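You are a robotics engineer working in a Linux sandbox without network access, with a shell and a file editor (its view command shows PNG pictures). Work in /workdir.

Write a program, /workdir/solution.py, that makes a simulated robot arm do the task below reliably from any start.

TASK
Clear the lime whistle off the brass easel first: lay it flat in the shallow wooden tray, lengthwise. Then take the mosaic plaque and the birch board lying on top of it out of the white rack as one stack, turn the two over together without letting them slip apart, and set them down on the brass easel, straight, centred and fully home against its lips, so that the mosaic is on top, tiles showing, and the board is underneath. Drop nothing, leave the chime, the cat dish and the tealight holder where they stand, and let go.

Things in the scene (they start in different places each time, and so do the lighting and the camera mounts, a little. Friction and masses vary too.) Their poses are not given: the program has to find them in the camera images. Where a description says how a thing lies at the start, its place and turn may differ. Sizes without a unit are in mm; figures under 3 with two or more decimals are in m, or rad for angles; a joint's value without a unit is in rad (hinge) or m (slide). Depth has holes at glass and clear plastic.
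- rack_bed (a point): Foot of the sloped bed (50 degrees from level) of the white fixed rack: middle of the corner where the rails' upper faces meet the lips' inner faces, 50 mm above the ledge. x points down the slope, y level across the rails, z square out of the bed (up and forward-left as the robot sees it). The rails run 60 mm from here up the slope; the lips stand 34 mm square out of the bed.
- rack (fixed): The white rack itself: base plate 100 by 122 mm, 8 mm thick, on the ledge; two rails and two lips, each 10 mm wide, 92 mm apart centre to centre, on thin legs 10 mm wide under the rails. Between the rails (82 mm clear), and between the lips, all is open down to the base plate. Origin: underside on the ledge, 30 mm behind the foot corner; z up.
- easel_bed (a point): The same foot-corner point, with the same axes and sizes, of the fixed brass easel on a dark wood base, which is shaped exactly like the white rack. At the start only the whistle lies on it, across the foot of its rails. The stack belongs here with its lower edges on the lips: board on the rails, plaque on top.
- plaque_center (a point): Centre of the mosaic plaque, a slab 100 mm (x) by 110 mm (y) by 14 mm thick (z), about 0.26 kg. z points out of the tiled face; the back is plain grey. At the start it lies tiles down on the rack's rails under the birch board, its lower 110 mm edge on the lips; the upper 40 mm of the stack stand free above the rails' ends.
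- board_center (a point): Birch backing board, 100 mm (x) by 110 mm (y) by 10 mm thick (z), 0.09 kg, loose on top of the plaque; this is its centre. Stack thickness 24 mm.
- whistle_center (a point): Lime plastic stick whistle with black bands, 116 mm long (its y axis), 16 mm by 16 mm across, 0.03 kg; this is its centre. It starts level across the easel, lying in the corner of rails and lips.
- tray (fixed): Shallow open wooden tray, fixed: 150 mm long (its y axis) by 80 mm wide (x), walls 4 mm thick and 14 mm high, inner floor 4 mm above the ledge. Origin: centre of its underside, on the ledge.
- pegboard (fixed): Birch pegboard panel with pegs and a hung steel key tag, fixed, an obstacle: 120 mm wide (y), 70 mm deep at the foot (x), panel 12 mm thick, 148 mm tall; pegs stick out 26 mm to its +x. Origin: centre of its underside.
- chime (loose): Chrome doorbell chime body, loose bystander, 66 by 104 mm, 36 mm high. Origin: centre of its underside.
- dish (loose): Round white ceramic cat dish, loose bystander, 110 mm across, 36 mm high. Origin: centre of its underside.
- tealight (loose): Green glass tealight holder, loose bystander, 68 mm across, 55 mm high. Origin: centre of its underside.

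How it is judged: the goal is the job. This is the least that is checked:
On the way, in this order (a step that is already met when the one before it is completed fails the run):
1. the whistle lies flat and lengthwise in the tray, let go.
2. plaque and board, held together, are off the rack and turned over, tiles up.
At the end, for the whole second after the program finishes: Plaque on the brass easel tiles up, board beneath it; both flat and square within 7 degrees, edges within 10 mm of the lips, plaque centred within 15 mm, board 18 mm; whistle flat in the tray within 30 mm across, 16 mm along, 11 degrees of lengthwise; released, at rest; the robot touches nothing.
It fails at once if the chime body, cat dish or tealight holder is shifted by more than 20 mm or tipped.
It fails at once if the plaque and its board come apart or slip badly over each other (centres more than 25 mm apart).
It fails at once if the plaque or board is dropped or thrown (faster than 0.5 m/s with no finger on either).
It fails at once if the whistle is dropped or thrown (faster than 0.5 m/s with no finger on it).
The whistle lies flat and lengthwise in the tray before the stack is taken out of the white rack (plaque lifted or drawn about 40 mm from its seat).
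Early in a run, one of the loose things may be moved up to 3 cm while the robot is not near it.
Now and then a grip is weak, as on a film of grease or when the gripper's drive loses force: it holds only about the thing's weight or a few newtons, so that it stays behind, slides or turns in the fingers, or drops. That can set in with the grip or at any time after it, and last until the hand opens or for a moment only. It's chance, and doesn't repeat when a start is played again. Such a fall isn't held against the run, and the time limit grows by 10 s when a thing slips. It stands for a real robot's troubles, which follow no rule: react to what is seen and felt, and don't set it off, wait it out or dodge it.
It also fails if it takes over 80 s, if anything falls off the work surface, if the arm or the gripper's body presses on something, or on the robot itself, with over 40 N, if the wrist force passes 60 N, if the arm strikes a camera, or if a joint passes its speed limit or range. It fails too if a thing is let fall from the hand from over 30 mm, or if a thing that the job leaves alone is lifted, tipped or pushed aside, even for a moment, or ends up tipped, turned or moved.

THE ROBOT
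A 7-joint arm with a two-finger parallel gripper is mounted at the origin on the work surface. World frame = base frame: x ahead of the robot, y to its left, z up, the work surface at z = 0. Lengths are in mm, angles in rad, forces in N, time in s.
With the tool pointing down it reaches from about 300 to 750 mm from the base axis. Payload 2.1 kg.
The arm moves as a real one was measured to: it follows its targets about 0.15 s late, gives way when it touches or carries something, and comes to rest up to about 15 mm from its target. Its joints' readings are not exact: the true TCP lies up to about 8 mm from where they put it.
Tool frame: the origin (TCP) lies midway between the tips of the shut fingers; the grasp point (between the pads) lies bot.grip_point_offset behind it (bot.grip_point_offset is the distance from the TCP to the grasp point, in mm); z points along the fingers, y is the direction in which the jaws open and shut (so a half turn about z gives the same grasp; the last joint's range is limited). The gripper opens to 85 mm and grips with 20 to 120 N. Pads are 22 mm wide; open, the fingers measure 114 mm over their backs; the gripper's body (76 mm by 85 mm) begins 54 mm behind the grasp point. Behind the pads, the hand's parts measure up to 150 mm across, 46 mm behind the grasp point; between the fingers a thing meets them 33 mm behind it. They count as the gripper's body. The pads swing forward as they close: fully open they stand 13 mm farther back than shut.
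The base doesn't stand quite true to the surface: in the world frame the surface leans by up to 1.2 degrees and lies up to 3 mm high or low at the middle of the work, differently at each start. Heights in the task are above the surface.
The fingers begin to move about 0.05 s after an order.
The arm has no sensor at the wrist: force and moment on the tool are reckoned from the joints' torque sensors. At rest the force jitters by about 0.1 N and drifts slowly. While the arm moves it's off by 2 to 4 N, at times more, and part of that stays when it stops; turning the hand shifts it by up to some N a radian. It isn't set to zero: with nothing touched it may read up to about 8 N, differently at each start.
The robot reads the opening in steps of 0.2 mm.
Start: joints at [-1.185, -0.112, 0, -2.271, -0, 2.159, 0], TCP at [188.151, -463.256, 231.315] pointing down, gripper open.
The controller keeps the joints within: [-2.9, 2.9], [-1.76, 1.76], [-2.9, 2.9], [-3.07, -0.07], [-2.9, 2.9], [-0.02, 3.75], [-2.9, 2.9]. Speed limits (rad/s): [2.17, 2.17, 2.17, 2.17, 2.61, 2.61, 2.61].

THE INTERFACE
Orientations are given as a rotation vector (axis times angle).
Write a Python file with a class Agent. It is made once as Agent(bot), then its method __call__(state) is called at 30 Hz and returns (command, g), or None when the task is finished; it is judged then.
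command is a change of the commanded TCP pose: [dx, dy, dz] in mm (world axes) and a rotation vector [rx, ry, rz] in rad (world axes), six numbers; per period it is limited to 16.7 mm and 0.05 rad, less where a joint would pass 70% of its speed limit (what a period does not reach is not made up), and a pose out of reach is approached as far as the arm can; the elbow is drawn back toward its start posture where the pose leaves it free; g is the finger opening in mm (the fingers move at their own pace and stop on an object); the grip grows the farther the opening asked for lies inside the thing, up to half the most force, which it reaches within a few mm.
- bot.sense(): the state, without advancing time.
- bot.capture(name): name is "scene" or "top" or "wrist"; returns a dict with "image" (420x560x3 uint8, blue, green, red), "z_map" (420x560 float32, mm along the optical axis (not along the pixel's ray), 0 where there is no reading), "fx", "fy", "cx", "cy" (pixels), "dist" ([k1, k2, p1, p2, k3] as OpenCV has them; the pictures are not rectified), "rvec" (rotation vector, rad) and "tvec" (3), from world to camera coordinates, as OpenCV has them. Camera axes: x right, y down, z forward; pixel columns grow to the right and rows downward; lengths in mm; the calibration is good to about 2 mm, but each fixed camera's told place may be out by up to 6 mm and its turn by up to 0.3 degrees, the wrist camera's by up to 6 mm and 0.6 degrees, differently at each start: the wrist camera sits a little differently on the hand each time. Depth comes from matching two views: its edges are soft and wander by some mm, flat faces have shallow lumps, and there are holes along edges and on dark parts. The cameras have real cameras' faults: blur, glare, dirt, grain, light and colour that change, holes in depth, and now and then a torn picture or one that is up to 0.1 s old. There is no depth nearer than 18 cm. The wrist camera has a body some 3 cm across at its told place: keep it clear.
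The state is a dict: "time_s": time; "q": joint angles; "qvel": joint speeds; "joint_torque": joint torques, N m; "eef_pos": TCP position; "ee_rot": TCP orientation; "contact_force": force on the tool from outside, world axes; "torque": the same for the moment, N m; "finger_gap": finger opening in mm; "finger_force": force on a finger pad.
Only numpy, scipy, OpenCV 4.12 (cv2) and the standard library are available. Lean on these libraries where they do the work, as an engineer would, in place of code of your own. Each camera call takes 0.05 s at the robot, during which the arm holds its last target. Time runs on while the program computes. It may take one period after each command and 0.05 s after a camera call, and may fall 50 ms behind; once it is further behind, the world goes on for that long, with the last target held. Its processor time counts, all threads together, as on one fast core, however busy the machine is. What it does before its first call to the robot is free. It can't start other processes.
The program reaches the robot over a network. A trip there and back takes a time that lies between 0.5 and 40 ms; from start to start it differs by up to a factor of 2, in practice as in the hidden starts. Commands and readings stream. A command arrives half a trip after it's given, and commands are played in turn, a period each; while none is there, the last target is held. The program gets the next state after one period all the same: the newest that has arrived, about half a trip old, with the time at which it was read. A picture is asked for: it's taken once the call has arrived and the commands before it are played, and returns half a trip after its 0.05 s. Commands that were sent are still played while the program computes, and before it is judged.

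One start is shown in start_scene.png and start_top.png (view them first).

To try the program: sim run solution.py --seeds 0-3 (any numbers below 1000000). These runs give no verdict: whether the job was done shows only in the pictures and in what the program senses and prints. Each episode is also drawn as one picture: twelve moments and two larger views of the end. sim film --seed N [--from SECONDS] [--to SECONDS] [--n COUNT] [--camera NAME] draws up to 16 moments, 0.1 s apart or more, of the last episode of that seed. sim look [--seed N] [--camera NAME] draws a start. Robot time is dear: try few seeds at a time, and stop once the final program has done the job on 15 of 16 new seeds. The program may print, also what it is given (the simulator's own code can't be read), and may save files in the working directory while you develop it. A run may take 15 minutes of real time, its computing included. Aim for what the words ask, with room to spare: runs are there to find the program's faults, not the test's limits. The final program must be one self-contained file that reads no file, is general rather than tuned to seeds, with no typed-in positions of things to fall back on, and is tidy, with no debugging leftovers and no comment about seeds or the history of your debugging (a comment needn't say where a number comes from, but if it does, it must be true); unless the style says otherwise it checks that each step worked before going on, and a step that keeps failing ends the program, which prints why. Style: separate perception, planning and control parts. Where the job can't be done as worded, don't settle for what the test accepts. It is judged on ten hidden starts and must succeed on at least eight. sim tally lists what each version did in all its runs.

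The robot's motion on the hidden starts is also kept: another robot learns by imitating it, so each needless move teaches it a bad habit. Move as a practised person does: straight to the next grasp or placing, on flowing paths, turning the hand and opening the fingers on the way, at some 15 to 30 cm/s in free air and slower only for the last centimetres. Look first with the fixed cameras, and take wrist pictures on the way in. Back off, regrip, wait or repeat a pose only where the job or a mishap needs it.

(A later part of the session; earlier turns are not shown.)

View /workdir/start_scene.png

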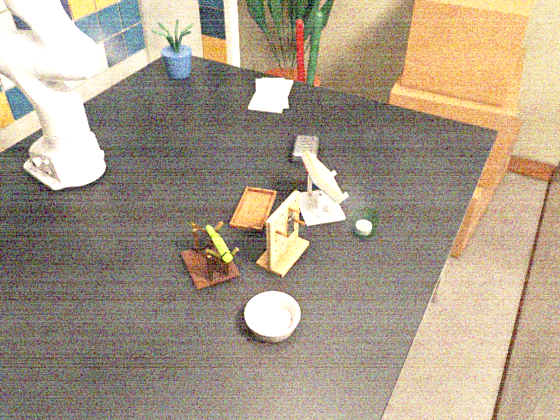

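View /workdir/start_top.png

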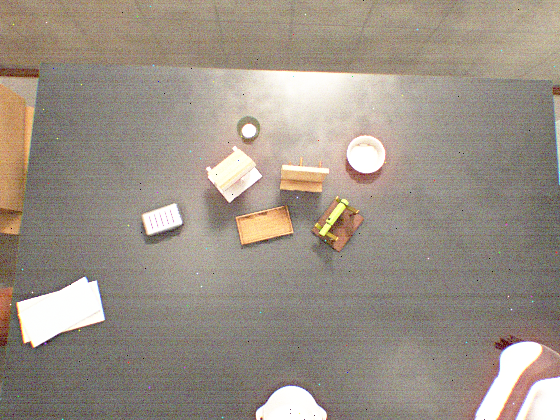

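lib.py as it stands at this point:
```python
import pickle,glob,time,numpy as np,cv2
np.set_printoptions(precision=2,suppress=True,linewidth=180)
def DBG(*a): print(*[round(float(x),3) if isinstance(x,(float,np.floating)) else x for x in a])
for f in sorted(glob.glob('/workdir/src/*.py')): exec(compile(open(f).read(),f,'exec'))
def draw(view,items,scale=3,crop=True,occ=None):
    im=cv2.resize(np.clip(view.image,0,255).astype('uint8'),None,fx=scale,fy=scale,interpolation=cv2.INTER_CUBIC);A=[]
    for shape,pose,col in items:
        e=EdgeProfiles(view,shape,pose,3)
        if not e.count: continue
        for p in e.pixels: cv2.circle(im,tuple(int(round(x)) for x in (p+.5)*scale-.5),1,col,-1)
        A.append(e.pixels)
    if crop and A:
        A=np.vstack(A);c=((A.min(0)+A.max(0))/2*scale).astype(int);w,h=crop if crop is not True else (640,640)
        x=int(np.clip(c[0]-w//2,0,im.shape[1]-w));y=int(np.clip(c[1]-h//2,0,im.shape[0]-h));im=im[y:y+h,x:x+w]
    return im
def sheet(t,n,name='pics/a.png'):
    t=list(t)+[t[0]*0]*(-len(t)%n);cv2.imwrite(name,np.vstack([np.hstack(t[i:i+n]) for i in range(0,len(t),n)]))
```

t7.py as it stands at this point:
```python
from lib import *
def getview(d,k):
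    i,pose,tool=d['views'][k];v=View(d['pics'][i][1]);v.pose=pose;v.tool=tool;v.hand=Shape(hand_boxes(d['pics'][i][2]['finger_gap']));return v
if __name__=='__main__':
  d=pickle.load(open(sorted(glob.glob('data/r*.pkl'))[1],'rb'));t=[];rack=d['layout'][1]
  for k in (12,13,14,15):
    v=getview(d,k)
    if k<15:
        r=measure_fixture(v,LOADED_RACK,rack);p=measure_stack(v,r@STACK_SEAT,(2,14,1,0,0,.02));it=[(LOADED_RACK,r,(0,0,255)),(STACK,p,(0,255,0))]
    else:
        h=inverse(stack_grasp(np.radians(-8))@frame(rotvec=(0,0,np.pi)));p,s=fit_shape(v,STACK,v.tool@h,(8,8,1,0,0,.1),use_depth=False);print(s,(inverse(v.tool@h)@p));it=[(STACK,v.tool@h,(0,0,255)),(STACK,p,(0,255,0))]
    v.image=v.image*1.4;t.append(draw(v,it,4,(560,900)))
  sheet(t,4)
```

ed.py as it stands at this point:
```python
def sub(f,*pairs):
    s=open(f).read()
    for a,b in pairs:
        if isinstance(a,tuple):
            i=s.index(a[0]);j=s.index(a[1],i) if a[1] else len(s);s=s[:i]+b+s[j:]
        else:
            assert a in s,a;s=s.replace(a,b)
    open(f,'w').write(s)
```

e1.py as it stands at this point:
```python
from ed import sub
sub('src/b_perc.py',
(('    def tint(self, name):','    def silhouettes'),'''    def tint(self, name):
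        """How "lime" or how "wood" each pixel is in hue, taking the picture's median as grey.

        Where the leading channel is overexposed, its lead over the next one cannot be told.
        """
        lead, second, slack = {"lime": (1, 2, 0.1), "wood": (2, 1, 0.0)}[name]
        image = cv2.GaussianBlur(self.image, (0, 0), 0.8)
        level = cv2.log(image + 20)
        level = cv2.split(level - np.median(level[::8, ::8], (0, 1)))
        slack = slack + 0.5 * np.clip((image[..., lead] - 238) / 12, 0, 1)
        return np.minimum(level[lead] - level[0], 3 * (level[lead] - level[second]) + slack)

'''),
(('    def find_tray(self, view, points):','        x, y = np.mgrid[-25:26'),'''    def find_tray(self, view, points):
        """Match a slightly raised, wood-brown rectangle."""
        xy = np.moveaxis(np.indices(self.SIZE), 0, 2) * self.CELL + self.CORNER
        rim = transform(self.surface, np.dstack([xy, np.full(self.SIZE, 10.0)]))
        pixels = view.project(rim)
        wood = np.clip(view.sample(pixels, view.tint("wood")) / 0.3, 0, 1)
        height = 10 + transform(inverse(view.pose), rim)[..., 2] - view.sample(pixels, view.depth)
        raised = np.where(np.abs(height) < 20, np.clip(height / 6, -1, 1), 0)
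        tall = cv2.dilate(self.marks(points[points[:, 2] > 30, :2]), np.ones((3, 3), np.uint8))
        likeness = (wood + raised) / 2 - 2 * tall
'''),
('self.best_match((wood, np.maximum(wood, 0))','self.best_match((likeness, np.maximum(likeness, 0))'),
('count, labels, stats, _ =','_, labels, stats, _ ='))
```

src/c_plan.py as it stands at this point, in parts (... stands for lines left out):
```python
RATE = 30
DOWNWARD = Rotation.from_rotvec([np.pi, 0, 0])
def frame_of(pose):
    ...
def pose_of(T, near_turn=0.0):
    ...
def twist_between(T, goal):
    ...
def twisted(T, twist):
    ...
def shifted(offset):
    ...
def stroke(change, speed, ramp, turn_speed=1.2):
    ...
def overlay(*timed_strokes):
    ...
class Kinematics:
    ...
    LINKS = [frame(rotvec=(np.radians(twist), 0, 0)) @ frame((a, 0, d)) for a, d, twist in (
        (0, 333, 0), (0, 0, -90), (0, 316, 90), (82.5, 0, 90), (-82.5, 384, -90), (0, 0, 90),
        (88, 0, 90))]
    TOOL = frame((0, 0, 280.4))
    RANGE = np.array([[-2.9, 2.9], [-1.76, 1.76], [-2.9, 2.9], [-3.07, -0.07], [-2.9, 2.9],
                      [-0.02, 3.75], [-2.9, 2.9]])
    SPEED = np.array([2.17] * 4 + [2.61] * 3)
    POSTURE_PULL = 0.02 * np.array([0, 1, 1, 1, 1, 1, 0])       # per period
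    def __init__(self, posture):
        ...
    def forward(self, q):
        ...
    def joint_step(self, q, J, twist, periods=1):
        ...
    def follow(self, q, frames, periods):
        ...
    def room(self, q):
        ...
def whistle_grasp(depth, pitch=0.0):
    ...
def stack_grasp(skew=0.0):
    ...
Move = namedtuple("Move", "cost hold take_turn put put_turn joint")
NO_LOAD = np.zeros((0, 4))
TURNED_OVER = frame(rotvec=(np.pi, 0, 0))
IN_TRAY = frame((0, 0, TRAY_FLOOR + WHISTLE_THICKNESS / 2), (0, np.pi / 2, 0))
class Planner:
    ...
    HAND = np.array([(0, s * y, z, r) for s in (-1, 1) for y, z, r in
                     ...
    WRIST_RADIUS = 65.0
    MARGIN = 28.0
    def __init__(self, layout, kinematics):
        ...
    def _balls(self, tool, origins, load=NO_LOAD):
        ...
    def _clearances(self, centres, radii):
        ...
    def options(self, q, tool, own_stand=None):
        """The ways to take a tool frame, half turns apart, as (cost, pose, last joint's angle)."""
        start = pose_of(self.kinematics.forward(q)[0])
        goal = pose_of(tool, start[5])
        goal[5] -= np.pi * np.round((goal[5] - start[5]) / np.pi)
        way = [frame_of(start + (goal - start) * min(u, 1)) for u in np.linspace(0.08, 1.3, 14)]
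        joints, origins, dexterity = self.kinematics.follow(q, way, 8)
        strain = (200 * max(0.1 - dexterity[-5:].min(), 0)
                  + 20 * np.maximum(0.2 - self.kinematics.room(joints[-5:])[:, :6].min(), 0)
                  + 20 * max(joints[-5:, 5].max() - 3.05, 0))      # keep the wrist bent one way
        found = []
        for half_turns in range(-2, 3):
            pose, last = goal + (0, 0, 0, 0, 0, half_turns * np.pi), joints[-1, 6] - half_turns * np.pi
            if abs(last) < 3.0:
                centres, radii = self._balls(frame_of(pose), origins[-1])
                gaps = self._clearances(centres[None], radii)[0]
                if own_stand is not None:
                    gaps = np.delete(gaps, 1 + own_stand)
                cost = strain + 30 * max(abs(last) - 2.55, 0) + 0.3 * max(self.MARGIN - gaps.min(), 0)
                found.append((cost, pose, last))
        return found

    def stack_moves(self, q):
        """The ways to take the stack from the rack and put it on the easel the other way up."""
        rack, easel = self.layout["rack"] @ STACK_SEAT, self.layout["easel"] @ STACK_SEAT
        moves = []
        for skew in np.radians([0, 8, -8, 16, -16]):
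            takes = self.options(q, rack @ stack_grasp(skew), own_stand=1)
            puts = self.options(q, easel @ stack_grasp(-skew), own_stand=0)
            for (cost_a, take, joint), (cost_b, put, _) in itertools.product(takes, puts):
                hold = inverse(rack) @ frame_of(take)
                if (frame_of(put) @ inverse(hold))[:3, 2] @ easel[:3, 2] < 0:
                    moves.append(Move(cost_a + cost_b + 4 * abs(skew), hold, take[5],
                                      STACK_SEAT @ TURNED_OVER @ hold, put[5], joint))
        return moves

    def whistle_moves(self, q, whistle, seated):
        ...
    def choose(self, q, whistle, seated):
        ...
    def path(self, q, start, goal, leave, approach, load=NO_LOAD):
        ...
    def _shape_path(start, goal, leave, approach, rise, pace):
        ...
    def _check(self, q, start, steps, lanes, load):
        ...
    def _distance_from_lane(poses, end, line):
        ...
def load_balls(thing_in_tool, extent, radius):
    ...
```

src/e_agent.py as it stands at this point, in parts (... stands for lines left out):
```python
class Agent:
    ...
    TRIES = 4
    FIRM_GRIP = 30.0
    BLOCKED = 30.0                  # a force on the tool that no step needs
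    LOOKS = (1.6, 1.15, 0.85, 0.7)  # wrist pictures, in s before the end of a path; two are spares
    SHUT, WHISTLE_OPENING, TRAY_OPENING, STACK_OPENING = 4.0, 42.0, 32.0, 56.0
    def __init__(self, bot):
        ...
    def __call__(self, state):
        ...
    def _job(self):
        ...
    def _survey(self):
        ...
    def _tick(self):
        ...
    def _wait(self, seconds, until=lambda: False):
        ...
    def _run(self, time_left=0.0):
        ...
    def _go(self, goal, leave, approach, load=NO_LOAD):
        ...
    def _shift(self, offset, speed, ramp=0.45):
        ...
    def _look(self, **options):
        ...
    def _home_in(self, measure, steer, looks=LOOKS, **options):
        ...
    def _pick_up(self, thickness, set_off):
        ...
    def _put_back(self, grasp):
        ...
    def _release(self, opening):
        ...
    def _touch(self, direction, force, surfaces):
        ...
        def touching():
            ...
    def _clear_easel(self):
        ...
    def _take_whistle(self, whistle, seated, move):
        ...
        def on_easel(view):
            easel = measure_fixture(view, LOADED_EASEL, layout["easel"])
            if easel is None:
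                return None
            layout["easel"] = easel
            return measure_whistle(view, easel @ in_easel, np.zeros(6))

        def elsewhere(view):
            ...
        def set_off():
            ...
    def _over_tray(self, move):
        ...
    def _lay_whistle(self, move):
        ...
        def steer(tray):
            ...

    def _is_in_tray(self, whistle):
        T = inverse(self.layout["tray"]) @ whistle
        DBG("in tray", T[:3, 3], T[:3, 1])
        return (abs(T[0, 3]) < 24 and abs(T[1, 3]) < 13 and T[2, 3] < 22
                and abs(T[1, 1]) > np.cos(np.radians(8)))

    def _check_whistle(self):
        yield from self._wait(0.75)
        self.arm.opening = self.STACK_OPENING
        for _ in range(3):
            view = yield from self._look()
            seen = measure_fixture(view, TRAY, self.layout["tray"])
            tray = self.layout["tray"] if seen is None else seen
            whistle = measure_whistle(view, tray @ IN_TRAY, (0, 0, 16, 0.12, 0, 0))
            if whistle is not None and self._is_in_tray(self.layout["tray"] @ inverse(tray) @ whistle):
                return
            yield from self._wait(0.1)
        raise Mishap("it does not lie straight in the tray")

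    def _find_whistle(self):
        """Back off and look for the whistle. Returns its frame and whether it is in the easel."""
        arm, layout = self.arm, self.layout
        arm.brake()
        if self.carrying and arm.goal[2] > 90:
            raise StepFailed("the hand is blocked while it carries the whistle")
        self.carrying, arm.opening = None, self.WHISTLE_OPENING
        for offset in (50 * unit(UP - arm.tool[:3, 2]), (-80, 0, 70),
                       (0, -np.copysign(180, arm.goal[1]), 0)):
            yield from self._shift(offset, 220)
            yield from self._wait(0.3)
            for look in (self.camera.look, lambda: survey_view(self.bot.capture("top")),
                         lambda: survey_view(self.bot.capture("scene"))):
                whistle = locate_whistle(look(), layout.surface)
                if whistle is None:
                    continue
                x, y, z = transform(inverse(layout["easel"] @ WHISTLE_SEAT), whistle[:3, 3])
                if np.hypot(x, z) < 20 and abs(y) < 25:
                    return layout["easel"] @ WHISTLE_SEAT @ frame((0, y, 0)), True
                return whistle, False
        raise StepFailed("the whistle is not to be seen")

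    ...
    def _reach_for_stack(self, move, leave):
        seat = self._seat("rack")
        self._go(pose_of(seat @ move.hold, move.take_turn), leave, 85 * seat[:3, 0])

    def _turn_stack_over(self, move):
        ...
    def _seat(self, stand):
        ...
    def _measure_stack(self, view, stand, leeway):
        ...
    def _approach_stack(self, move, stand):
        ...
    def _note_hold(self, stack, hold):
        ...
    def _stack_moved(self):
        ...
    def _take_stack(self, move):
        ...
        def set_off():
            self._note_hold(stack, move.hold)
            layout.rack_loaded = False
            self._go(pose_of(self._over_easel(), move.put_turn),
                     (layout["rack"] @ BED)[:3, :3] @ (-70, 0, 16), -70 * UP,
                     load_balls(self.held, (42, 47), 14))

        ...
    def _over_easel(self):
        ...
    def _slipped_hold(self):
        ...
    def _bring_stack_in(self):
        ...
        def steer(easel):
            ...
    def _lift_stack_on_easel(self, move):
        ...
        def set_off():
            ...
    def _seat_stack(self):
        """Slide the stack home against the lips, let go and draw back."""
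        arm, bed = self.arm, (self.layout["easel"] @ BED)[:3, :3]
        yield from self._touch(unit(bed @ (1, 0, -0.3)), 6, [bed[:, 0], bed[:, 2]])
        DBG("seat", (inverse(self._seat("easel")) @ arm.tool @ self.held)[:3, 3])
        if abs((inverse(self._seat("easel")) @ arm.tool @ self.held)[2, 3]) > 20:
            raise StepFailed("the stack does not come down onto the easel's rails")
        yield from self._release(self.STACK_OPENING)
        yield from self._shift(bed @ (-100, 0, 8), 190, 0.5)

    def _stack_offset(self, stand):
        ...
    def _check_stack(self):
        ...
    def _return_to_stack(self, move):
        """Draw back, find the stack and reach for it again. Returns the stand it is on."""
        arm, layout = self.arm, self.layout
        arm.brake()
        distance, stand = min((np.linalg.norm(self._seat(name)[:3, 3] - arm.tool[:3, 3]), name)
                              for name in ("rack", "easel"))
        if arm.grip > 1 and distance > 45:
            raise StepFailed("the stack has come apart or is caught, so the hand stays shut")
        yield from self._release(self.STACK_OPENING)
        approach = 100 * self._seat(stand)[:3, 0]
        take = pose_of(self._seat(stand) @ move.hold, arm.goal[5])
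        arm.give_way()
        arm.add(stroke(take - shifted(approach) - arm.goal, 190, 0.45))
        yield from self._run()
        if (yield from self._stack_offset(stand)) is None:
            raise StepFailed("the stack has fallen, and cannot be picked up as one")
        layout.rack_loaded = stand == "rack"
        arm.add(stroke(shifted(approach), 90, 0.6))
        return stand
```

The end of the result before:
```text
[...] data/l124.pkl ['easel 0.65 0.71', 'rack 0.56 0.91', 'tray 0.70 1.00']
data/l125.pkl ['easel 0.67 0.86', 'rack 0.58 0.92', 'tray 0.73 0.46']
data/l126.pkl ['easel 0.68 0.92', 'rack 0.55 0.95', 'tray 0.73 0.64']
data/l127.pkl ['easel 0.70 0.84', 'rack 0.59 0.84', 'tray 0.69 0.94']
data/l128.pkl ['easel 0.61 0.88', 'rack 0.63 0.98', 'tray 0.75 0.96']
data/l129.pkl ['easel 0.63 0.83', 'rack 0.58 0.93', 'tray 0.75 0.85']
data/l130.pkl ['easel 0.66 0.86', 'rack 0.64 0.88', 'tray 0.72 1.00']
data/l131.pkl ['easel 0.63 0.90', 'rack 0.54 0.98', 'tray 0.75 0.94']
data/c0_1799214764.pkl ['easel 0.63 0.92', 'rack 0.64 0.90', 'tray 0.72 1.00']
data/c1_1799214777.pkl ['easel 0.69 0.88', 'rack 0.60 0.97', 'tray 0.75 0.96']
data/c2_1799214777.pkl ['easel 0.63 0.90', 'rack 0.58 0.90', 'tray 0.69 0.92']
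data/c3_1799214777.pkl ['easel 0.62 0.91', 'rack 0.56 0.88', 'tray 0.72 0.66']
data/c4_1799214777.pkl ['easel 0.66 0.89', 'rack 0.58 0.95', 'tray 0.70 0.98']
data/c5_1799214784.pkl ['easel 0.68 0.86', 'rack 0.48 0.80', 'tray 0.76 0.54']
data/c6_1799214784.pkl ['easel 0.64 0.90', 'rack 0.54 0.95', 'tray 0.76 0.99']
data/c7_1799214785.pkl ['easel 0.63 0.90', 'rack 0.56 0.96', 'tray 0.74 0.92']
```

```bash
cd /workdir && cat > t13.py <<'E'
from lib import *
import lib
def bm(self,layers,template_at,yaws):
    S=np.array([sum(cv2.filter2D(l,-1,t,borderType=cv2.BORDER_CONSTANT) for l,t in zip(layers,template_at(y))) for y in yaws]).max(0)
    i,j=np.unravel_index(S.argmax(),S.shape);b=S.max();S[max(i-18,0):i+18,max(j-18,0):j+18]=0
    out.append('%.2f/%.2f'%(b,S.max()));return old(self,layers,template_at,yaws)
old=PlanGrid.best_match;PlanGrid.best_match=bm
for f in sorted(glob.glob('data/l*.pkl')):
    d=pickle.load(open(f,'rb'));out=[];P_=[]
    lib.DBG=lambda *a: P_.append(a[1].reshape(-1,3)) if a[0]=='path' else None
    L=Layout(d['top'],d['scene']);q=d['st']['q'];K=Kinematics(q);P=Planner(L,K)
    w=L['easel']@WHISTLE_SEAT;m,s=P.choose(q,w,True);p=pose_of(K.forward(q)[0])
    def go(goal,leave,app,load=NO_LOAD):
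        global q,p
        st=P.path(q,p,goal,leave,app,load);Q=K.follow(q,[frame_of(x) for x in p+np.cumsum(st,0)],1)[0];q=Q[-1];p=goal
        c=P_[-1];c=c[c[:,0].argmin()]
        out.append('| %.1fs r%.2f i%.0f up%d'%(len(st)/30,K.room(Q).min(),c[0]-.06*c[1],c[1]))
    out.append('c %.1f %.1f'%(m.cost,s.cost))
    g=w@m.hold;go(pose_of(g,m.take_turn),np.zeros(3),85*g[:3,2])
    go(pose_of(L['tray']@m.put,m.put_turn),60*unit(UP-.7*g[:3,2]),-65*UP,load_balls(inverse(m.hold),(0,50),11))
    seat=L['rack']@STACK_SEAT;go(pose_of(seat@s.hold,s.take_turn),75*UP,85*seat[:3,0]);L.rack_loaded=False
    go(pose_of(L['easel']@STACK_SEAT@frame((-10,0,3))@TURNED_OVER@s.hold,s.put_turn),seat[:3,:3]@(-70,0,16),-70*UP,load_balls(inverse(s.hold),(42,47),14))
    print(f[6:9],*out)
E
python3 t13.py
```

```bash
cd /workdir && cat > t14.py <<'E'
from lib import *
import lib,t7,re
from t7 import getview
# whistle / tray measurements on logged wrist pictures, at the real exposure and brightened
for f in sorted(glob.glob('data/r*.pkl'))[:10]:
    d=pickle.load(open(f,'rb'));easel,rack,tray=d['layout'];
    if not d['views']: continue
    for gain in (1,None):
        out=[];lib.DBG=lambda *a:None
        for k in range(1,len(d['views'])):
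            i=d['views'][k][0];st=d['pics'][i][2];shot=d['pics'][i][1];g=gain or max(185/np.median(shot['image']),1)
            v=View(dict(shot,image=np.clip(shot['image']*g,0,255)));v.pose,v.tool=d['views'][k][1:];v.hand=Shape(hand_boxes(st['finger_gap']))
            if k<3:
                e=measure_fixture(v,LOADED_EASEL,easel);w=None if e is None else measure_whistle(v,e@WHISTLE_SEAT,np.zeros(6))
                out.append('E-' if e is None else 'W-' if w is None else 'w%.1f'%(inverse(e)@w)[1,3])
            elif st['time_s']<14 and np.linalg.norm(v.tool[:2,3]-tray[:2,3])<110:
                e=measure_fixture(v,TRAY,tray);out.append('T-' if e is None else 't%s'%np.round((e-tray)[:2,3]))
                if st['finger_gap']>25 and e is not None:
                    w=measure_whistle(v,e@IN_TRAY,(0,0,16,.12,0,0));out.append('X-' if w is None else 'x%s'%np.round((inverse(e)@w)[:2,3]))
        print(f[15:],gain,*out)
E
python3 t14.py
```

```text
100 0.64/0.24 0.62/0.05 0.77/0.33 c 1.6 1.1 | 3.3s r0.80 i0 up0 | 3.9s r0.57 i0 up30 | 4.4s r0.46 i0 up0 | 4.3s r0.46 i0 up55
101 0.64/0.22 0.57/0.04 0.74/0.39 c 5.9 0.0 | 4.5s r0.42 i0 up0 | 2.9s r0.46 i0 up30 | 4.1s r0.46 i0 up55 | 4.4s r0.42 i0 up120
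102 0.64/0.20 0.61/0.06 0.72/0.36 c 1.2 1.1 | 3.2s r0.80 i0 up0 | 3.9s r0.71 i0 up30 | 4.2s r0.73 i0 up0 | 4.5s r0.50 i0 up30
103 0.65/0.21 0.60/0.07 0.54/0.31 c 8.4 0.6 | 4.1s r0.44 i0 up0 | 3.6s r0.43 i0 up30 | 4.5s r0.43 i0 up55 | 4.9s r0.13 i0 up30
104 0.62/0.20 0.63/0.04 0.74/0.31 c 1.3 0.6 | 2.9s r0.78 i0 up0 | 4.1s r0.57 i0 up30 | 4.3s r0.66 i0 up0 | 4.5s r0.44 i0 up30
105 0.59/0.20 0.53/0.04 0.71/0.36 c 1.2 0.8 | 3.3s r0.80 i0 up0 | 3.7s r0.50 i0 up55 | 3.5s r0.50 i0 up0 | 4.9s r0.29 i0 up80
106 0.67/0.18 0.55/0.03 0.76/0.37 c 1.0 0.0 | 4.0s r0.23 i0 up0 | 3.7s r0.45 i0 up30 | 3.9s r0.59 i0 up55 | 4.8s r0.04 i0 up30
107 0.60/0.21 0.58/0.04 0.73/0.35 c 1.4 0.4 | 2.9s r0.80 i0 up0 | 3.8s r0.80 i0 up30 | 4.1s r0.69 i0 up0 | 4.2s r0.51 i1 up0
108 0.66/0.24 0.63/0.04 0.76/0.37 c 1.5 1.1 | 2.9s r0.80 i0 up0 | 3.6s r0.43 i0 up30 | 4.1s r0.43 i0 up0 | 4.2s r0.60 i0 up30
109 0.66/0.20 0.61/0.03 0.75/0.35 c 1.7 0.0 | 4.1s r0.27 i0 up0 | 4.0s r0.45 i0 up30 | 4.3s r0.51 i0 up0 | 4.4s r0.03 i0 up30
110 0.63/0.22 0.64/0.07 0.72/0.32 c 1.3 1.3 | 4.5s r0.28 i0 up0 | 3.6s r0.58 i0 up30 | 3.8s r0.62 i0 up55 | 4.7s r-0.10 i0 up55
111 0.66/0.19 0.60/0.06 0.65/0.34 c 1.3 0.0 | 3.1s r0.80 i0 up0 | 3.9s r0.54 i0 up30 | 4.0s r0.55 i0 up0 | 4.4s r0.47 i1 up0
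112 0.63/0.21 0.60/0.05 0.70/0.34 c 1.0 5.2 | 3.1s r0.77 i0 up0 | 3.7s r0.64 i0 up30 | 3.7s r0.66 i34 up30 | 5.0s r0.43 i13 up80
113 0.65/0.22 0.59/0.07 0.70/0.36 c 1.0 0.6 | 3.0s r0.80 i0 up0 | 3.7s r0.71 i0 up30 | 3.4s r0.52 i0 up0 | 5.0s r0.33 i0 up30
114 0.63/0.20 0.59/0.03 0.73/0.35 c 7.0 0.2 | 4.4s r0.25 i0 up0 | 3.6s r0.12 i0 up30 | 4.1s r0.33 i0 up55 | 4.8s r0.31 i0 up120
115 0.62/0.20 0.61/0.06 0.77/0.36 c 1.6 0.0 | 3.9s r0.30 i0 up0 | 4.1s r0.47 i0 up30 | 4.4s r0.54 i0 up55 | 4.3s r0.17 i1 up0
116 0.65/0.23 0.61/0.10 0.78/0.38 c 1.1 0.6 | 3.4s r0.80 i0 up0 | 3.5s r0.78 i0 up55 | 3.2s r0.78 i0 up0 | 5.1s r0.28 i0 up55
117 0.62/0.22 0.60/0.04 0.80/0.35 c 5.7 0.6 | 3.0s r0.80 i0 up0 | 3.6s r0.44 i0 up30 | 3.7s r0.47 i0 up0 | 4.5s r0.41 i0 up120
118 0.64/0.19 0.61/0.04 0.75/0.33 c 5.9 0.0 | 4.7s r0.25 i0 up0 | 3.1s r0.47 i0 up30 | 4.4s r0.33 i0 up55 | 4.8s r0.37 i0 up0
119 0.63/0.22 0.68/0.11 0.73/0.35 c 1.8 0.6 | 3.1s r0.80 i0 up0 | 3.2s r0.49 i0 up55 | 3.9s r0.32 i0 up0 | 4.1s r0.33 i1 up0
120 0.64/0.20 0.57/0.05 0.70/0.34 c 1.4 0.6 | 3.1s r0.80 i0 up0 | 4.1s r0.57 i0 up30 | 4.1s r0.57 i8 up30 | 5.0s r0.33 i0 up120
121 0.60/0.23 0.60/0.08 0.70/0.36 c 4.9 0.0 | 2.9s r0.80 i0 up0 | 3.8s r0.43 i0 up30 | 3.5s r0.45 i0 up0 | 5.1s r0.36 i0 up30
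122 0.65/0.21 0.59/0.08 0.75/0.35 c 5.2 1.1 | 3.5s r0.78 i0 up0 | 3.8s r0.40 i0 up55 | 3.5s r0.40 i0 up0 | 5.2s r0.22 i0 up55
123 0.67/0.21 0.55/0.03 0.69/0.36 c 1.2 1.9 | 4.2s r0.42 i0 up0 | 3.7s r0.65 i0 up30 | 4.0s r0.65 i0 up55 | 4.6s r-0.10 i0 up120
124 0.65/0.20 0.56/0.03 0.70/0.38 c 2.7 0.6 | 4.7s r0.40 i0 up0 | 3.3s r0.54 i0 up30 | 4.3s r0.32 i1 up30 | 5.1s r0.31 i0 up30
125 0.67/0.24 0.58/0.06 0.73/0.35 c 5.4 4.9 | 3.4s r0.80 i0 up0 | 3.6s r0.42 i0 up80 | 4.4s r0.42 i33 up30 | 4.2s r0.44 i13 up80
126 0.68/0.24 0.55/0.04 0.73/0.35 c 0.8 0.6 | 3.1s r0.80 i0 up0 | 3.6s r0.61 i0 up30 | 3.5s r0.58 i0 up0 | 4.6s r0.47 i0 up0
127 0.70/0.22 0.59/0.04 0.69/0.41 c 2.1 0.0 | 3.3s r0.80 i0 up0 | 3.2s r0.42 i0 up55 | 4.2s r0.25 i0 up0 | 4.7s r0.18 i0 up30
128 0.61/0.18 0.63/0.04 0.75/0.39 c 2.4 0.0 | 4.5s r0.47 i0 up0 | 3.3s r0.69 i0 up30 | 3.9s r0.47 i0 up55 | 4.4s r0.48 i1 up0
129 0.63/0.21 0.58/0.03 0.75/0.35 c 1.6 0.0 | 4.0s r0.26 i0 up0 | 4.1s r0.43 i0 up30 | 4.4s r0.46 i0 up55 | 4.6s r0.07 i0 up30
130 0.66/0.19 0.64/0.04 0.72/0.36 c 1.3 0.0 | 3.9s r0.37 i0 up0 | 3.7s r0.53 i0 up30 | 4.0s r0.56 i0 up55 | 4.6s r0.09 i0 up120
131 0.63/0.19 0.54/0.04 0.75/0.35 c 1.1 3.0 | 2.9s r0.70 i0 up0 | 4.0s r0.49 i0 up30 | 4.1s r0.63 i9 up0 | 4.5s r0.36 i4 up80
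```

```text
9_426_119.pkl 1 w-1.5 w-1.5 t[-3. -0.] t[-2. -1.] t[-2. -0.] x[ 8. -2.] t[ 3. -4.] x[5. 0.]
9_426_119.pkl None w-1.5 w-1.5 t[-3. -1.] t[-1. -1.] t[-2. -0.] X- t[ 3. -4.] x[ 6. -3.]
0_530_87.pkl 1 w-2.5 w-1.0 t[ 4. -1.] t[ 0. -1.]
0_530_87.pkl None w-0.0 W- t[13. -6.] t[ 3. -6.]
1_544_105.pkl 1 w-0.5 w-1.0 t[4. 3.] t[2. 1.] t[ 1. -3.] x[2. 0.]
1_544_105.pkl None w-3.0 w-5.5 T- T- t[ 0. -3.] X-
2_437_11.pkl 1 w-1.0 w0.0 t[ 1. -2.] t[-2.  1.] t[-2.  2.] t[-2.  1.] x[ 4. -0.]
2_437_11.pkl None w-1.0 w0.0 t[ 3. -7.] t[ 1. -5.] t[ 1. -4.] t[ 0. -3.] X-
5_531_87.pkl 1 w-2.5 w-1.5 t[ 3. -1.] t[-2. -0.] x[8. 0.]
5_531_87.pkl None w-2.5 W- t[11. -5.] t[-3.  0.] X-
4_531_87.pkl 1 w-2.5 w-1.5 t[-0.  0.] t[-2.  1.] x[ 8. -1.]
4_531_87.pkl None w-6.0 W- t[ 3. -6.] t[-2.  1.] X-
6_411_118.pkl 1 w-3.0 w1.0 t[ 4. -3.] t[-0.  0.] t[-1.  3.] x[6. 3.]
6_411_118.pkl None w3.0 w3.0 t[ 4. -2.] t[0. 1.] t[-1.  3.] x[6. 2.]
6_443_-97.pkl 1 w5.0 w4.0 t[ 0. -0.] t[1. 3.] x[ 3. -6.]
6_443_-97.pkl None w4.0 w4.0 t[-0.  1.] t[ 2. -1.] x[ 3. -6.]
7_466_57.pkl 1 w-2.5 w-2.0 t[-1. -1.] t[-0.  0.] t[-0.  0.] x[ 5. -3.]
7_466_57.pkl None w-3.5 w-5.0 t[-1. -1.] t[-0. -1.] t[-0. -0.] X-
8_526_-11.pkl 1 w1.5 w1.0 t[ 1. -0.] t[-0. -0.] t[-1.  1.] x[7. 2.]
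8_526_-11.pkl None w1.0 w0.5 t[ 3. -7.] t[ 2. -6.] t[ 6. -3.] X-
```

```bash
cd /workdir && cat > t15.py <<'E'
from lib import *
import lib
lib.DBG=lambda *a:None
t=[]
for f in [sorted(glob.glob('data/r*.pkl'))[i] for i in (0,2,4,8)]:
    d=pickle.load(open(f,'rb'));easel,rack,tray=d['layout']
    ks=[k for k in range(3,len(d['views'])) if 25<d['pics'][d['views'][k][0]][2]['finger_gap'] and np.linalg.norm(d['views'][k][2][:2,3]-tray[:2,3])<110][:1]
    for k in [2]+ks:
        shot=d['pics'][d['views'][k][0]][1];g=max(185/np.median(shot['image']),1)
        v=View(dict(shot,image=np.clip(shot['image']*g,0,255)))
        t+=[cv2.resize(x,None,fx=.5,fy=.5) for x in (v.image.astype('uint8'),cv2.cvtColor(np.clip(v.tint('lime')*500,0,255).astype('uint8'),8))]
sheet(t,4,'pics/w.png')
E
python3 t15.py
cat > t16.py <<'E'
from lib import *
import lib,sys
lib.DBG=lambda *a:None
for n in sys.argv[1:]:
    d=pickle.load(open(f'data/l{n}.pkl','rb'))
    L=Layout(d['top'],d['scene']);q=d['st']['q'];K=Kinematics(q);P=Planner(L,K)
    w=L['easel']@WHISTLE_SEAT;m,s=P.choose(q,w,True);p=pose_of(K.forward(q)[0]);print(n,L['easel'][:2,3],np.degrees(heading(L['easel'])),L['rack'][:2,3],np.degrees(heading(L['rack'])),'skew',np.degrees(np.arcsin(s.hold[1,2])))
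    def go(goal,leave,app,load=NO_LOAD,show=False):
        global q,p
        st=P.path(q,p,goal,leave,app,load);F=[frame_of(x) for x in p+np.cumsum(st,0)];Q,O,_=K.follow(q,F,1);q=Q[-1];p=goal
        if show:
            R=K.room(Q);i=R.min(1).argmin();print('  room',R.min().round(2),'joint',R[i].argmin()+1,'at',i,'of',len(Q),'q0',Q[0],'q1',Q[-1])
            B=[P._balls(T,o,load) for T,o in zip(F,O)];G=P._clearances(np.array([b[0] for b in B]),B[0][1]);i=G[:,0].argmin()
            print('  clutter',G[::8,0].round().astype(int) if 0 else np.minimum(G[::8,0],99).round().astype(int),'ball',(L.clutter_distance(B[i][0])-B[i][1]).argmin())
    g=w@m.hold;go(pose_of(g,m.take_turn),np.zeros(3),85*g[:3,2])
    go(pose_of(L['tray']@m.put,m.put_turn),60*unit(UP-.7*g[:3,2]),-65*UP,load_balls(inverse(m.hold),(0,50),11))
    seat=L['rack']@STACK_SEAT;go(pose_of(seat@s.hold,s.take_turn),75*UP,85*seat[:3,0],show=True);L.rack_loaded=False
    go(pose_of(L['easel']@STACK_SEAT@frame((-10,0,3))@TURNED_OVER@s.hold,s.put_turn),seat[:3,:3]@(-70,0,16),-70*UP,load_balls(inverse(s.hold),(42,47),14),True)
E
python3 t16.py 110 123 106 109 112 125 131
```

View /workdir/pics/w.png

```text
110 [523.65 301.88] 65.17996364744198 [ 632.71 -124.62] 69.71470747928304 skew -1.2308321516537587e-15
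  room 0.62 joint 4 at 16 of 115 q0 [-0.09  0.31 -0.07 -2.44  0.07  2.76 -1.75] q1 [-0.51  0.54  0.1  -1.82  0.8   2.14 -0.6 ]
  clutter [99 99 99 99 99 99 99 99 99 99 99 99 99 99 99] ball 0
  room -0.1 joint 7 at 104 of 141 q0 [-0.52  0.54  0.11 -1.82  0.8   2.14 -0.6 ] q1 [ 0.17  0.22  0.31 -2.32  1.51  2.79  2.63]
  clutter [35 47 83 99 99 81 59 44 38 38 69 93 99 99 99 77 55 47] ball 20
123 [588.9 192.7] 55.61497845929991 [ 629.98 -296.52] 46.85534294335322 skew 7.999999999999988
  room 0.65 joint 4 at 15 of 120 q0 [-0.16  0.32  0.   -2.41  0.02  2.73 -1.56] q1 [-0.77  0.73  0.14 -1.52  0.7   2.02 -0.34]
  clutter [37 39 36 47 44 39 57 71 99 99 99 99 99 99 99] ball 7
  room -0.1 joint 7 at 101 of 139 q0 [-0.77  0.73  0.14 -1.52  0.69  2.02 -0.34] q1 [-0.02  0.27  0.35 -2.27  1.67  2.92  2.49]
  clutter [58 60 67 63 72 91 67 60 69 99 99 99 99 99 99 77 60 55] ball 16
106 [482.99 156.65] 52.10093914298011 [ 638.97 -311.63] 68.4104819328115 skew 3.0029458219803816e-15
  room 0.59 joint 4 at 16 of 118 q0 [-0.11  0.29 -0.03 -2.47  0.07  2.78 -1.52] q1 [-0.8   0.87  0.17 -1.27  0.58  1.85 -0.54]
  clutter [86 88 88 99 99 99 99 99 99 99 99 99 99 99 99] ball 7
  room 0.04 joint 7 at 109 of 145 q0 [-0.8   0.87  0.17 -1.27  0.57  1.85 -0.54] q1 [-0.05 -0.01  0.29 -2.61  1.71  2.72  2.45]
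  clutter [94 99 99 99 99 99 95 62 45 44 37 42 60 86 95 93 93 93 94] ball 28
109 [491.01 178.42] 60.07370004533297 [ 628.69 -127.25] 45.90270074774572 skew -7.744441533510288e-15
  room 0.51 joint 4 at 16 of 129 q0 [-0.17  0.24 -0.08 -2.55 -0.01  2.81 -2.19] q1 [-0.42  0.38  0.08 -2.09  1.1   2.48 -0.49]
  clutter [99 99 99 99 99 99 99 99 99 99 99 99 99 99 99 99 99] ball 1
  room 0.03 joint 7 at 96 of 132 q0 [-0.42  0.38  0.08 -2.09  1.1   2.48 -0.49] q1 [ 0.07  0.06  0.2  -2.54  1.54  2.7   2.51]
  clutter [40 49 79 99 92 83 88 97 98 99 99 99 99 99 99 99 99] ball 16
112 [ 530.37 -195.33] 54.47690015530966 [631.   273.23] 67.46919037533854 skew 15.999999999999991
  room 0.66 joint 4 at 16 of 112 q0 [-0.22  0.34  0.18 -2.4  -0.17  2.74 -1.29] q1 [-0.04  0.57  0.29 -1.84  0.85  2.34 -0.14]
  clutter [99 99 99 99 88 60 35 16 20 32 12  0  1 13] ball 7
  room 0.43 joint 7 at 110 of 150 q0 [-0.04  0.57  0.29 -1.84  0.85  2.34 -0.14] q1 [-0.47  0.18 -0.07 -2.36  1.37  2.48  2.15]
  clutter [15  8 14 57 75 39 28 47 62 74 99 99 99 99 99 99 99 99 99] ball 7
125 [ 629.5  -176.09] 68.7773641373889 [668.78 102.91] 25.527684911981257 skew 15.999999999999995
  room 0.42 joint 4 at 16 of 132 q0 [-0.19  0.21  0.3  -2.64 -0.19  2.84 -1.29] q1 [-0.08  0.41  0.16 -2.07  1.38  2.68 -0.15]
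  clutter [72 71 71 73 66 52 36 24 15 14 21 35 28  7 -2  9 15] ball 7
  room 0.44 joint 7 at 89 of 125 q0 [-0.08  0.41  0.16 -2.07  1.37  2.68 -0.15] q1 [-0.53  0.44  0.06 -1.99  1.09  2.35  2.3 ]
  clutter [15 10 13 63 82 53 34 30 43 61 78 70 59 59 56 54] ball 7
131 [ 442.3  -176.89] 62.16191570684313 [656.28 190.26] 59.301496909332705 skew -8.000000000000009
  room 0.63 joint 4 at 17 of 124 q0 [-0.01  0.32  0.23 -2.43 -0.18  2.73 -1.56] q1 [ 0.03  0.44  0.25 -2.06  1.37  2.86 -0.47]
  clutter [90 92 99 99 81 67 58 49 38 29 25 26 25 15 18 20] ball 7
  room 0.36 joint 7 at 99 of 135 q0 [ 0.03  0.44  0.25 -2.06  1.37  2.87 -0.47] q1 [-0.58  0.24 -0.11 -2.24  0.74  2.    2.41]
  clutter [20 18 26 59 52 33 37 57 83 99 99 99 99 99 99 99 99] ball 7
```

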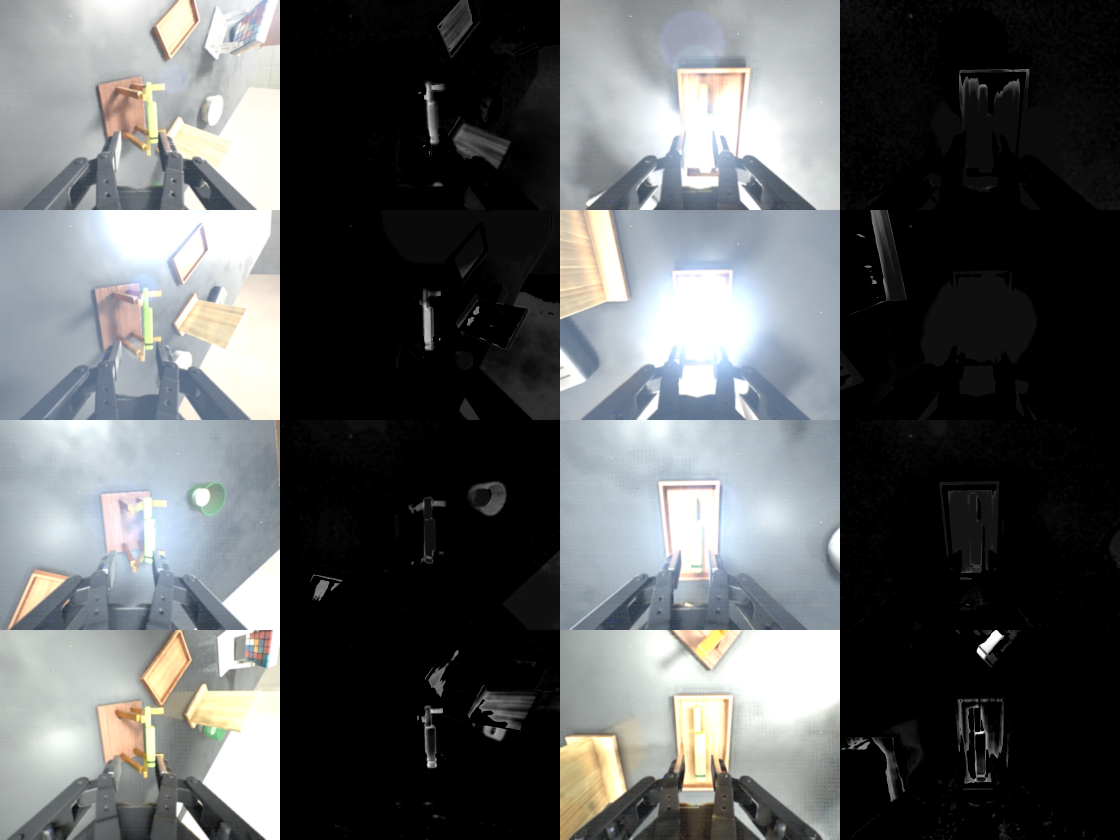

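```bash
cd /workdir && cat > e1.py <<'E'
from ed import sub
sub('src/b_perc.py',
(('    def tint(self, name):','    def silhouettes'),'''    def tint(self, name):
        """How "lime" or how "wood" each pixel is in hue, taking the picture's median as grey."""
        image = cv2.GaussianBlur(self.image, (0, 0), 0.8)
        level = cv2.log(image + 20)
        b, g, r = cv2.split(level - np.median(level[::8, ::8], (0, 1)))
        if name == "lime":
            return np.minimum(g - b, 3 * (g - r) + 0.1)
        overexposed = np.clip((image[..., 2] - 238) / 12, 0, 1)     # turns wood yellow
        return np.minimum(r - b, 3 * (r - g) + 0.5 * overexposed)

'''))
sub('src/c_plan.py',
(('        way = [frame_of(start','    def stack_moves'),'''        way = [frame_of(start + (goal - start) * min(u, 1)) for u in np.linspace(0.08, 1.3, 14)]
        joints, origins, dexterity = self.kinematics.follow(q, way, 8)
        strain = (200 * max(0.1 - dexterity[-5:].min(), 0)
                  + 20 * np.maximum(0.2 - self.kinematics.room(joints[-5:])[:, :6].min(), 0)
                  + 20 * max(joints[-5:, 5].max() - 3.05, 0))      # keep the wrist bent one way
        above = self.kinematics.follow(joints[-1], [frame(z * UP) @ way[-1] for z in (50, 100)], 0)[0]
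        lane = np.outer((0, -30, -60, -90), tool[:3, 2])
        found = []
        for half_turns in range(-2, 3):
            pose = goal + (0, 0, 0, 0, 0, half_turns * np.pi)
            last, last_above = np.array([joints[-1, 6], above[-1, 6]]) - half_turns * np.pi
            if abs(last) < 3.0:
                centres, radii = self._balls(frame_of(pose), origins[-1])
                gaps = self._clearances(centres + lane[:, None], radii).min(0)
                if own_stand is not None:
                    gaps = np.delete(gaps, 1 + own_stand)
                cost = (strain + 30 * max(abs(last) - 2.55, abs(last_above) - 2.65, 0)
                        + 0.3 * max(self.MARGIN - gaps.min(), 0))
                found.append((cost, pose, last))
        return found

'''))
sub('src/e_agent.py',
('''            return measure_whistle(view, easel @ in_easel, np.zeros(6))
''','''            seen = measure_whistle(view, easel @ in_easel, np.zeros(6))
            return easel @ in_easel if seen is None else seen
'''),
(('    def _check_whistle(self):','    def _find_whistle'),'''    def _whistle_near_tray(self, view):
        """The whistle's frame in a wrist picture of the tray, or None if it does not show."""
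        tray = measure_fixture(view, TRAY, self.layout["tray"])
        if tray is not None:
            view.pose = self.layout["tray"] @ inverse(tray) @ view.pose
        seen = measure_whistle(view, self.layout["tray"] @ IN_TRAY, (0, 0, 16, 0.12, 0, 0))
        return locate_whistle(view, self.layout.surface) if seen is None else seen

    def _check_whistle(self):
        """Look back while leaving. If glare hides the whistle, having felt it touch down must do."""
        yield from self._wait(0.75)
        self.arm.opening = self.STACK_OPENING
        amiss = False
        for camera in ("wrist", "wrist", "wrist", "scene"):
            if camera == "wrist":
                whistle = self._whistle_near_tray((yield from self._look()))
            else:
                whistle = locate_whistle(survey_view(self.bot.capture(camera)), self.layout.surface)
            if whistle is not None:
                if self._is_in_tray(whistle):
                    return
                amiss = True
            yield from self._wait(0.1)
        if amiss:
            raise Mishap("it does not lie straight in the tray")
        print("The whistle was felt to touch down in the tray, but no picture shows it clearly.")

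'''),
('''        seat = self._seat("rack")
        self._go(pose_of(seat @ move.hold, move.take_turn), leave, 85 * seat[:3, 0])
''','''        grasp = self._seat("rack") @ move.hold
        self._go(pose_of(grasp, move.take_turn), leave, 85 * grasp[:3, 2])
'''),
('''            self._go(pose_of(self._over_easel(), move.put_turn),
                     (layout["rack"] @ BED)[:3, :3] @ (-70, 0, 16), -70 * UP,
''','''            self._go(pose_of(self._over_easel(), move.put_turn),
                     16 * self._seat("rack")[:3, 2] - 70 * self.arm.tool[:3, 2], -70 * UP,
'''),
('self._shift(bed @ (-100, 0, 8), 190, 0.5)','self._shift(8 * bed[:, 2] - 100 * arm.tool[:3, 2], 190, 0.5)'),
('''        approach = 100 * self._seat(stand)[:3, 0]
        take = pose_of(self._seat(stand) @ move.hold, arm.goal[5])
''','''        grasp = self._seat(stand) @ move.hold
        take, approach = pose_of(grasp, arm.goal[5]), 100 * grasp[:3, 2]
'''))
for f in ('t13.py','t16.py'):
    sub(f,('85*seat[:3,0]','85*(seat@s.hold)[:3,2]'),('seat[:3,:3]@(-70,0,16)','16*seat[:3,2]-70*(seat@s.hold)[:3,2]'))
E
python3 e1.py; python3 t13.py | cut -c1-4,34-; python3 t16.py 110 123 112 125 131; python3 t14.py
```

```text
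100  c 1.6 1.1 | 3.3s r0.80 i0 up0 | 3.9s r0.57 i0 up30 | 4.4s r0.49 i0 up0 | 4.3s r0.46 i0 up55
101  c 5.9 0.0 | 4.5s r0.42 i0 up0 | 2.9s r0.46 i0 up30 | 4.1s r0.46 i0 up55 | 4.4s r0.42 i0 up120
102  c 1.2 1.1 | 3.2s r0.80 i0 up0 | 3.9s r0.71 i0 up30 | 4.2s r0.75 i0 up0 | 4.5s r0.50 i0 up30
103  c 11.0 0.0 | 4.1s r0.44 i0 up0 | 3.8s r0.43 i0 up30 | 4.1s r0.43 i0 up55 | 4.4s r0.40 i0 up30
104  c 1.3 0.6 | 2.9s r0.78 i0 up0 | 4.1s r0.57 i0 up30 | 4.3s r0.67 i0 up0 | 4.5s r0.44 i0 up30
105  c 1.2 1.1 | 3.3s r0.80 i0 up0 | 3.7s r0.50 i0 up55 | 3.5s r0.50 i0 up0 | 5.0s r0.37 i1 up80
106  c 3.2 0.8 | 4.0s r0.23 i0 up0 | 3.6s r0.45 i0 up30 | 3.8s r0.41 i0 up55 | 4.5s r0.36 i0 up30
107  c 1.4 0.4 | 2.9s r0.80 i0 up0 | 3.8s r0.80 i0 up30 | 4.1s r0.69 i0 up0 | 4.2s r0.51 i1 up0
108  c 1.5 1.1 | 2.9s r0.80 i0 up0 | 3.6s r0.43 i0 up30 | 4.1s r0.43 i0 up0 | 4.2s r0.60 i0 up30
109  c 2.4 1.7 | 4.1s r0.27 i0 up0 | 3.1s r0.46 i0 up30 | 4.4s r0.50 i0 up0 | 5.0s r0.39 i0 up30
110  c 2.4 0.6 | 4.5s r0.29 i0 up0 | 3.4s r0.60 i0 up30 | 3.9s r0.42 i0 up55 | 4.6s r0.40 i0 up80
111  c 1.3 0.0 | 3.1s r0.80 i0 up0 | 3.9s r0.54 i0 up30 | 4.0s r0.55 i0 up0 | 4.4s r0.47 i1 up0
112  c 1.0 8.9 | 3.1s r0.77 i0 up0 | 3.7s r0.64 i0 up30 | 3.7s r0.66 i27 up55 | 5.0s r0.43 i9 up80
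113  c 1.0 0.9 | 3.0s r0.80 i0 up0 | 3.7s r0.71 i0 up30 | 3.4s r0.55 i0 up0 | 5.0s r0.33 i0 up30
114  c 8.0 0.6 | 4.4s r0.35 i0 up0 | 3.1s r0.39 i0 up30 | 4.1s r0.38 i0 up55 | 4.9s r0.40 i0 up120
115  c 2.6 0.6 | 3.9s r0.30 i0 up0 | 3.1s r0.47 i0 up30 | 4.5s r0.46 i0 up55 | 4.6s r0.46 i0 up0
116  c 1.1 1.1 | 3.4s r0.80 i0 up0 | 3.5s r0.78 i0 up55 | 3.2s r0.78 i0 up0 | 5.3s r0.37 i0 up55
117  c 5.7 0.6 | 3.0s r0.80 i0 up0 | 3.6s r0.44 i0 up30 | 3.7s r0.47 i0 up0 | 4.5s r0.41 i0 up120
118  c 5.9 0.6 | 4.7s r0.25 i0 up0 | 3.1s r0.47 i0 up30 | 4.5s r0.34 i0 up55 | 4.9s r0.44 i0 up0
119  c 1.8 1.1 | 3.1s r0.80 i0 up0 | 3.2s r0.49 i0 up55 | 4.0s r0.45 i0 up0 | 4.3s r0.45 i0 up30
120  c 1.4 1.5 | 3.1s r0.80 i0 up0 | 4.1s r0.57 i0 up30 | 4.0s r0.57 i3 up30 | 5.1s r0.41 i0 up80
121  c 4.9 0.0 | 2.9s r0.80 i0 up0 | 3.8s r0.43 i0 up30 | 3.5s r0.45 i0 up0 | 5.1s r0.36 i0 up30
122  c 5.2 2.0 | 3.5s r0.78 i0 up0 | 3.8s r0.40 i0 up55 | 3.5s r0.40 i0 up0 | 5.2s r0.22 i0 up55
123  c 2.5 2.5 | 4.3s r0.43 i0 up0 | 3.1s r0.65 i0 up30 | 4.1s r0.40 i0 up30 | 4.9s r0.35 i0 up80
124  c 2.7 1.1 | 4.7s r0.40 i0 up0 | 3.3s r0.54 i0 up30 | 4.3s r0.34 i0 up30 | 5.0s r0.52 i0 up0
125  c 5.4 9.6 | 3.4s r0.80 i0 up0 | 3.6s r0.42 i0 up80 | 4.4s r0.42 i36 up30 | 4.2s r0.44 i13 up55
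126  c 0.8 0.6 | 3.1s r0.80 i0 up0 | 3.6s r0.61 i0 up30 | 3.5s r0.59 i0 up0 | 4.6s r0.47 i1 up0
127  c 1.7 0.6 | 3.3s r0.80 i0 up0 | 4.0s r0.42 i0 up55 | 4.1s r0.42 i0 up0 | 4.6s r0.40 i0 up30
128  c 2.4 0.0 | 4.5s r0.47 i0 up0 | 3.3s r0.69 i0 up30 | 3.9s r0.47 i0 up55 | 4.4s r0.48 i1 up0
129  c 2.6 0.0 | 4.0s r0.26 i0 up0 | 3.1s r0.43 i0 up30 | 4.4s r0.38 i0 up55 | 4.7s r0.38 i0 up30
130  c 2.8 1.1 | 3.9s r0.37 i0 up0 | 3.3s r0.53 i0 up30 | 4.1s r0.49 i0 up55 | 4.8s r0.45 i0 up80
131  c 1.1 3.6 | 2.9s r0.70 i0 up0 | 4.0s r0.49 i0 up30 | 4.1s r0.63 i4 up0 | 4.5s r0.36 i1 up80
110 [523.65 301.88] 65.17996364744198 [ 632.71 -124.62] 69.71470747928304 skew -7.99999999999997
  room 0.42 joint 7 at 77 of 117 q0 [-0.1   0.31 -0.06 -2.44  0.07  2.76  1.4 ] q1 [-0.49  0.47  0.09 -1.95  0.97  2.29  2.43]
  clutter [99 99 99 99 99 99 99 99 99 99 99 99 99 99 99] ball 4
  room 0.4 joint 7 at 21 of 139 q0 [-0.49  0.47  0.09 -1.95  0.96  2.29  2.43] q1 [ 0.11  0.25  0.29 -2.29  1.29  2.62 -0.37]
  clutter [35 47 83 99 99 84 71 65 57 41 47 87 99 99 95 71 52 47] ball 16
123 [588.9 192.7] 55.61497845929991 [ 629.98 -296.52] 46.85534294335322 skew -15.999999999999968
  room 0.4 joint 7 at 84 of 124 q0 [-0.13  0.32 -0.03 -2.41  0.05  2.73  1.56] q1 [-0.66  0.51  0.1  -1.92  1.19  2.54  2.43]
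  clutter [37 39 36 42 44 37 46 47 60 92 99 99 99 99 99 99] ball 3
  room 0.35 joint 7 at 23 of 148 q0 [-0.66  0.51  0.1  -1.92  1.19  2.54  2.43] q1 [-0.19  0.36  0.32 -2.14  1.03  2.41 -0.22]
  clutter [58 57 58 52 50 37 31 34 31 34 59 99 99 99 99 99 80 62 55] ball 24
112 [ 530.37 -195.33] 54.47690015530966 [631.   273.23] 67.46919037533854 skew 15.999999999999991
  room 0.66 joint 4 at 16 of 112 q0 [-0.22  0.34  0.18 -2.4  -0.17  2.74 -1.29] q1 [-0.04  0.57  0.29 -1.84  0.84  2.35 -0.14]
  clutter [99 99 99 99 88 60 39 29 40 42 12  3  4 13] ball 7
  room 0.43 joint 7 at 110 of 150 q0 [-0.04  0.57  0.3  -1.84  0.84  2.35 -0.14] q1 [-0.47  0.18 -0.06 -2.36  1.37  2.48  2.15]
  clutter [15  9 16 59 75 45 25 41 58 72 99 99 99 99 99 99 99 99 99] ball 7
125 [ 629.5  -176.09] 68.7773641373889 [668.78 102.91] 25.527684911981257 skew 15.999999999999995
  room 0.42 joint 4 at 16 of 132 q0 [-0.19  0.21  0.3  -2.64 -0.19  2.84 -1.29] q1 [-0.1   0.42  0.18 -2.07  1.37  2.69 -0.14]
  clutter [72 71 71 73 64 49 32 20 12 11 20 35 25  2 -2  9 15] ball 7
  room 0.44 joint 7 at 89 of 125 q0 [-0.1   0.42  0.18 -2.07  1.37  2.69 -0.14] q1 [-0.54  0.44  0.07 -1.99  1.09  2.35  2.3 ]
  clutter [15 10 13 57 64 43 17 13 27 45 65 69 59 59 56 54] ball 7
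131 [ 442.3  -176.89] 62.16191570684313 [656.28 190.26] 59.301496909332705 skew -8.000000000000009
  room 0.63 joint 4 at 33 of 124 q0 [-0.01  0.32  0.23 -2.43 -0.18  2.73 -1.56] q1 [ 0.04  0.44  0.24 -2.06  1.38  2.86 -0.47]
  clutter [90 92 99 99 82 69 61 55 45 38 35 35 32 19 19 20] ball 7
  room 0.36 joint 7 at 99 of 135 q0 [ 0.04  0.44  0.24 -2.06  1.38  2.86 -0.47] q1 [-0.58  0.24 -0.11 -2.24  0.74  2.    2.41]
  clutter [20 19 31 64 52 34 40 60 86 99 99 99 99 99 99 99 99] ball 7
9_426_119.pkl 1 w-1.0 w-1.5 t[-3. -0.] t[-2. -1.] t[-2. -0.] X- t[ 3. -4.] x[ 5. -1.]
9_426_119.pkl None w-1.0 w-1.5 t[-3. -1.] t[-1. -1.] t[-2. -0.] X- t[ 3. -4.] x[ 5. -0.]
0_530_87.pkl 1 w-2.5 w-1.0 t[ 4. -1.] t[ 0. -1.]
0_530_87.pkl None W- W- t[13. -6.] t[ 3. -6.]
1_544_105.pkl 1 w-0.5 w-1.0 t[4. 3.] t[2. 1.] t[ 1. -3.] x[2. 0.]
1_544_105.pkl None w-2.0 w-5.0 T- T- t[ 0. -3.] X-
2_437_11.pkl 1 w-1.0 w0.0 t[ 1. -2.] t[-2.  1.] t[-2.  2.] t[-2.  1.] x[4. 0.]
2_437_11.pkl None w-1.0 w0.0 t[ 3. -7.] t[ 1. -5.] t[ 1. -4.] t[ 0. -3.] x[17.  6.]
5_531_87.pkl 1 w-2.5 w-1.5 t[ 3. -1.] t[-2. -0.] x[8. 0.]
5_531_87.pkl None W- W- t[11. -5.] t[-3.  0.] X-
4_531_87.pkl 1 w-2.5 w-1.5 t[-0.  0.] t[-2.  1.] x[ 8. -1.]
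4_531_87.pkl None W- W- t[ 3. -6.] t[-2.  1.] X-
6_411_118.pkl 1 w-3.0 w1.0 t[ 4. -3.] t[-0.  0.] t[-1.  3.] x[6. 3.]
6_411_118.pkl None W- W- t[ 4. -2.] t[0. 1.] t[-1.  3.] X-
6_443_-97.pkl 1 w4.5 w4.0 t[ 0. -0.] t[1. 3.] x[ 3. -6.]
6_443_-97.pkl None W- W- t[-0.  1.] t[ 2. -1.] x[ 1. -6.]
7_466_57.pkl 1 w-2.5 w-2.5 t[-1. -1.] t[-0.  0.] t[-0.  0.] x[ 5. -3.]
7_466_57.pkl None w-2.5 W- t[-1. -1.] t[-0. -1.] t[-0. -0.] X-
8_526_-11.pkl 1 w1.5 w1.0 t[ 1. -0.] t[-0. -0.] t[-1.  1.] x[7. 2.]
8_526_-11.pkl None w1.0 w0.5 t[ 3. -7.] t[ 2. -6.] t[ 6. -3.] X-
```

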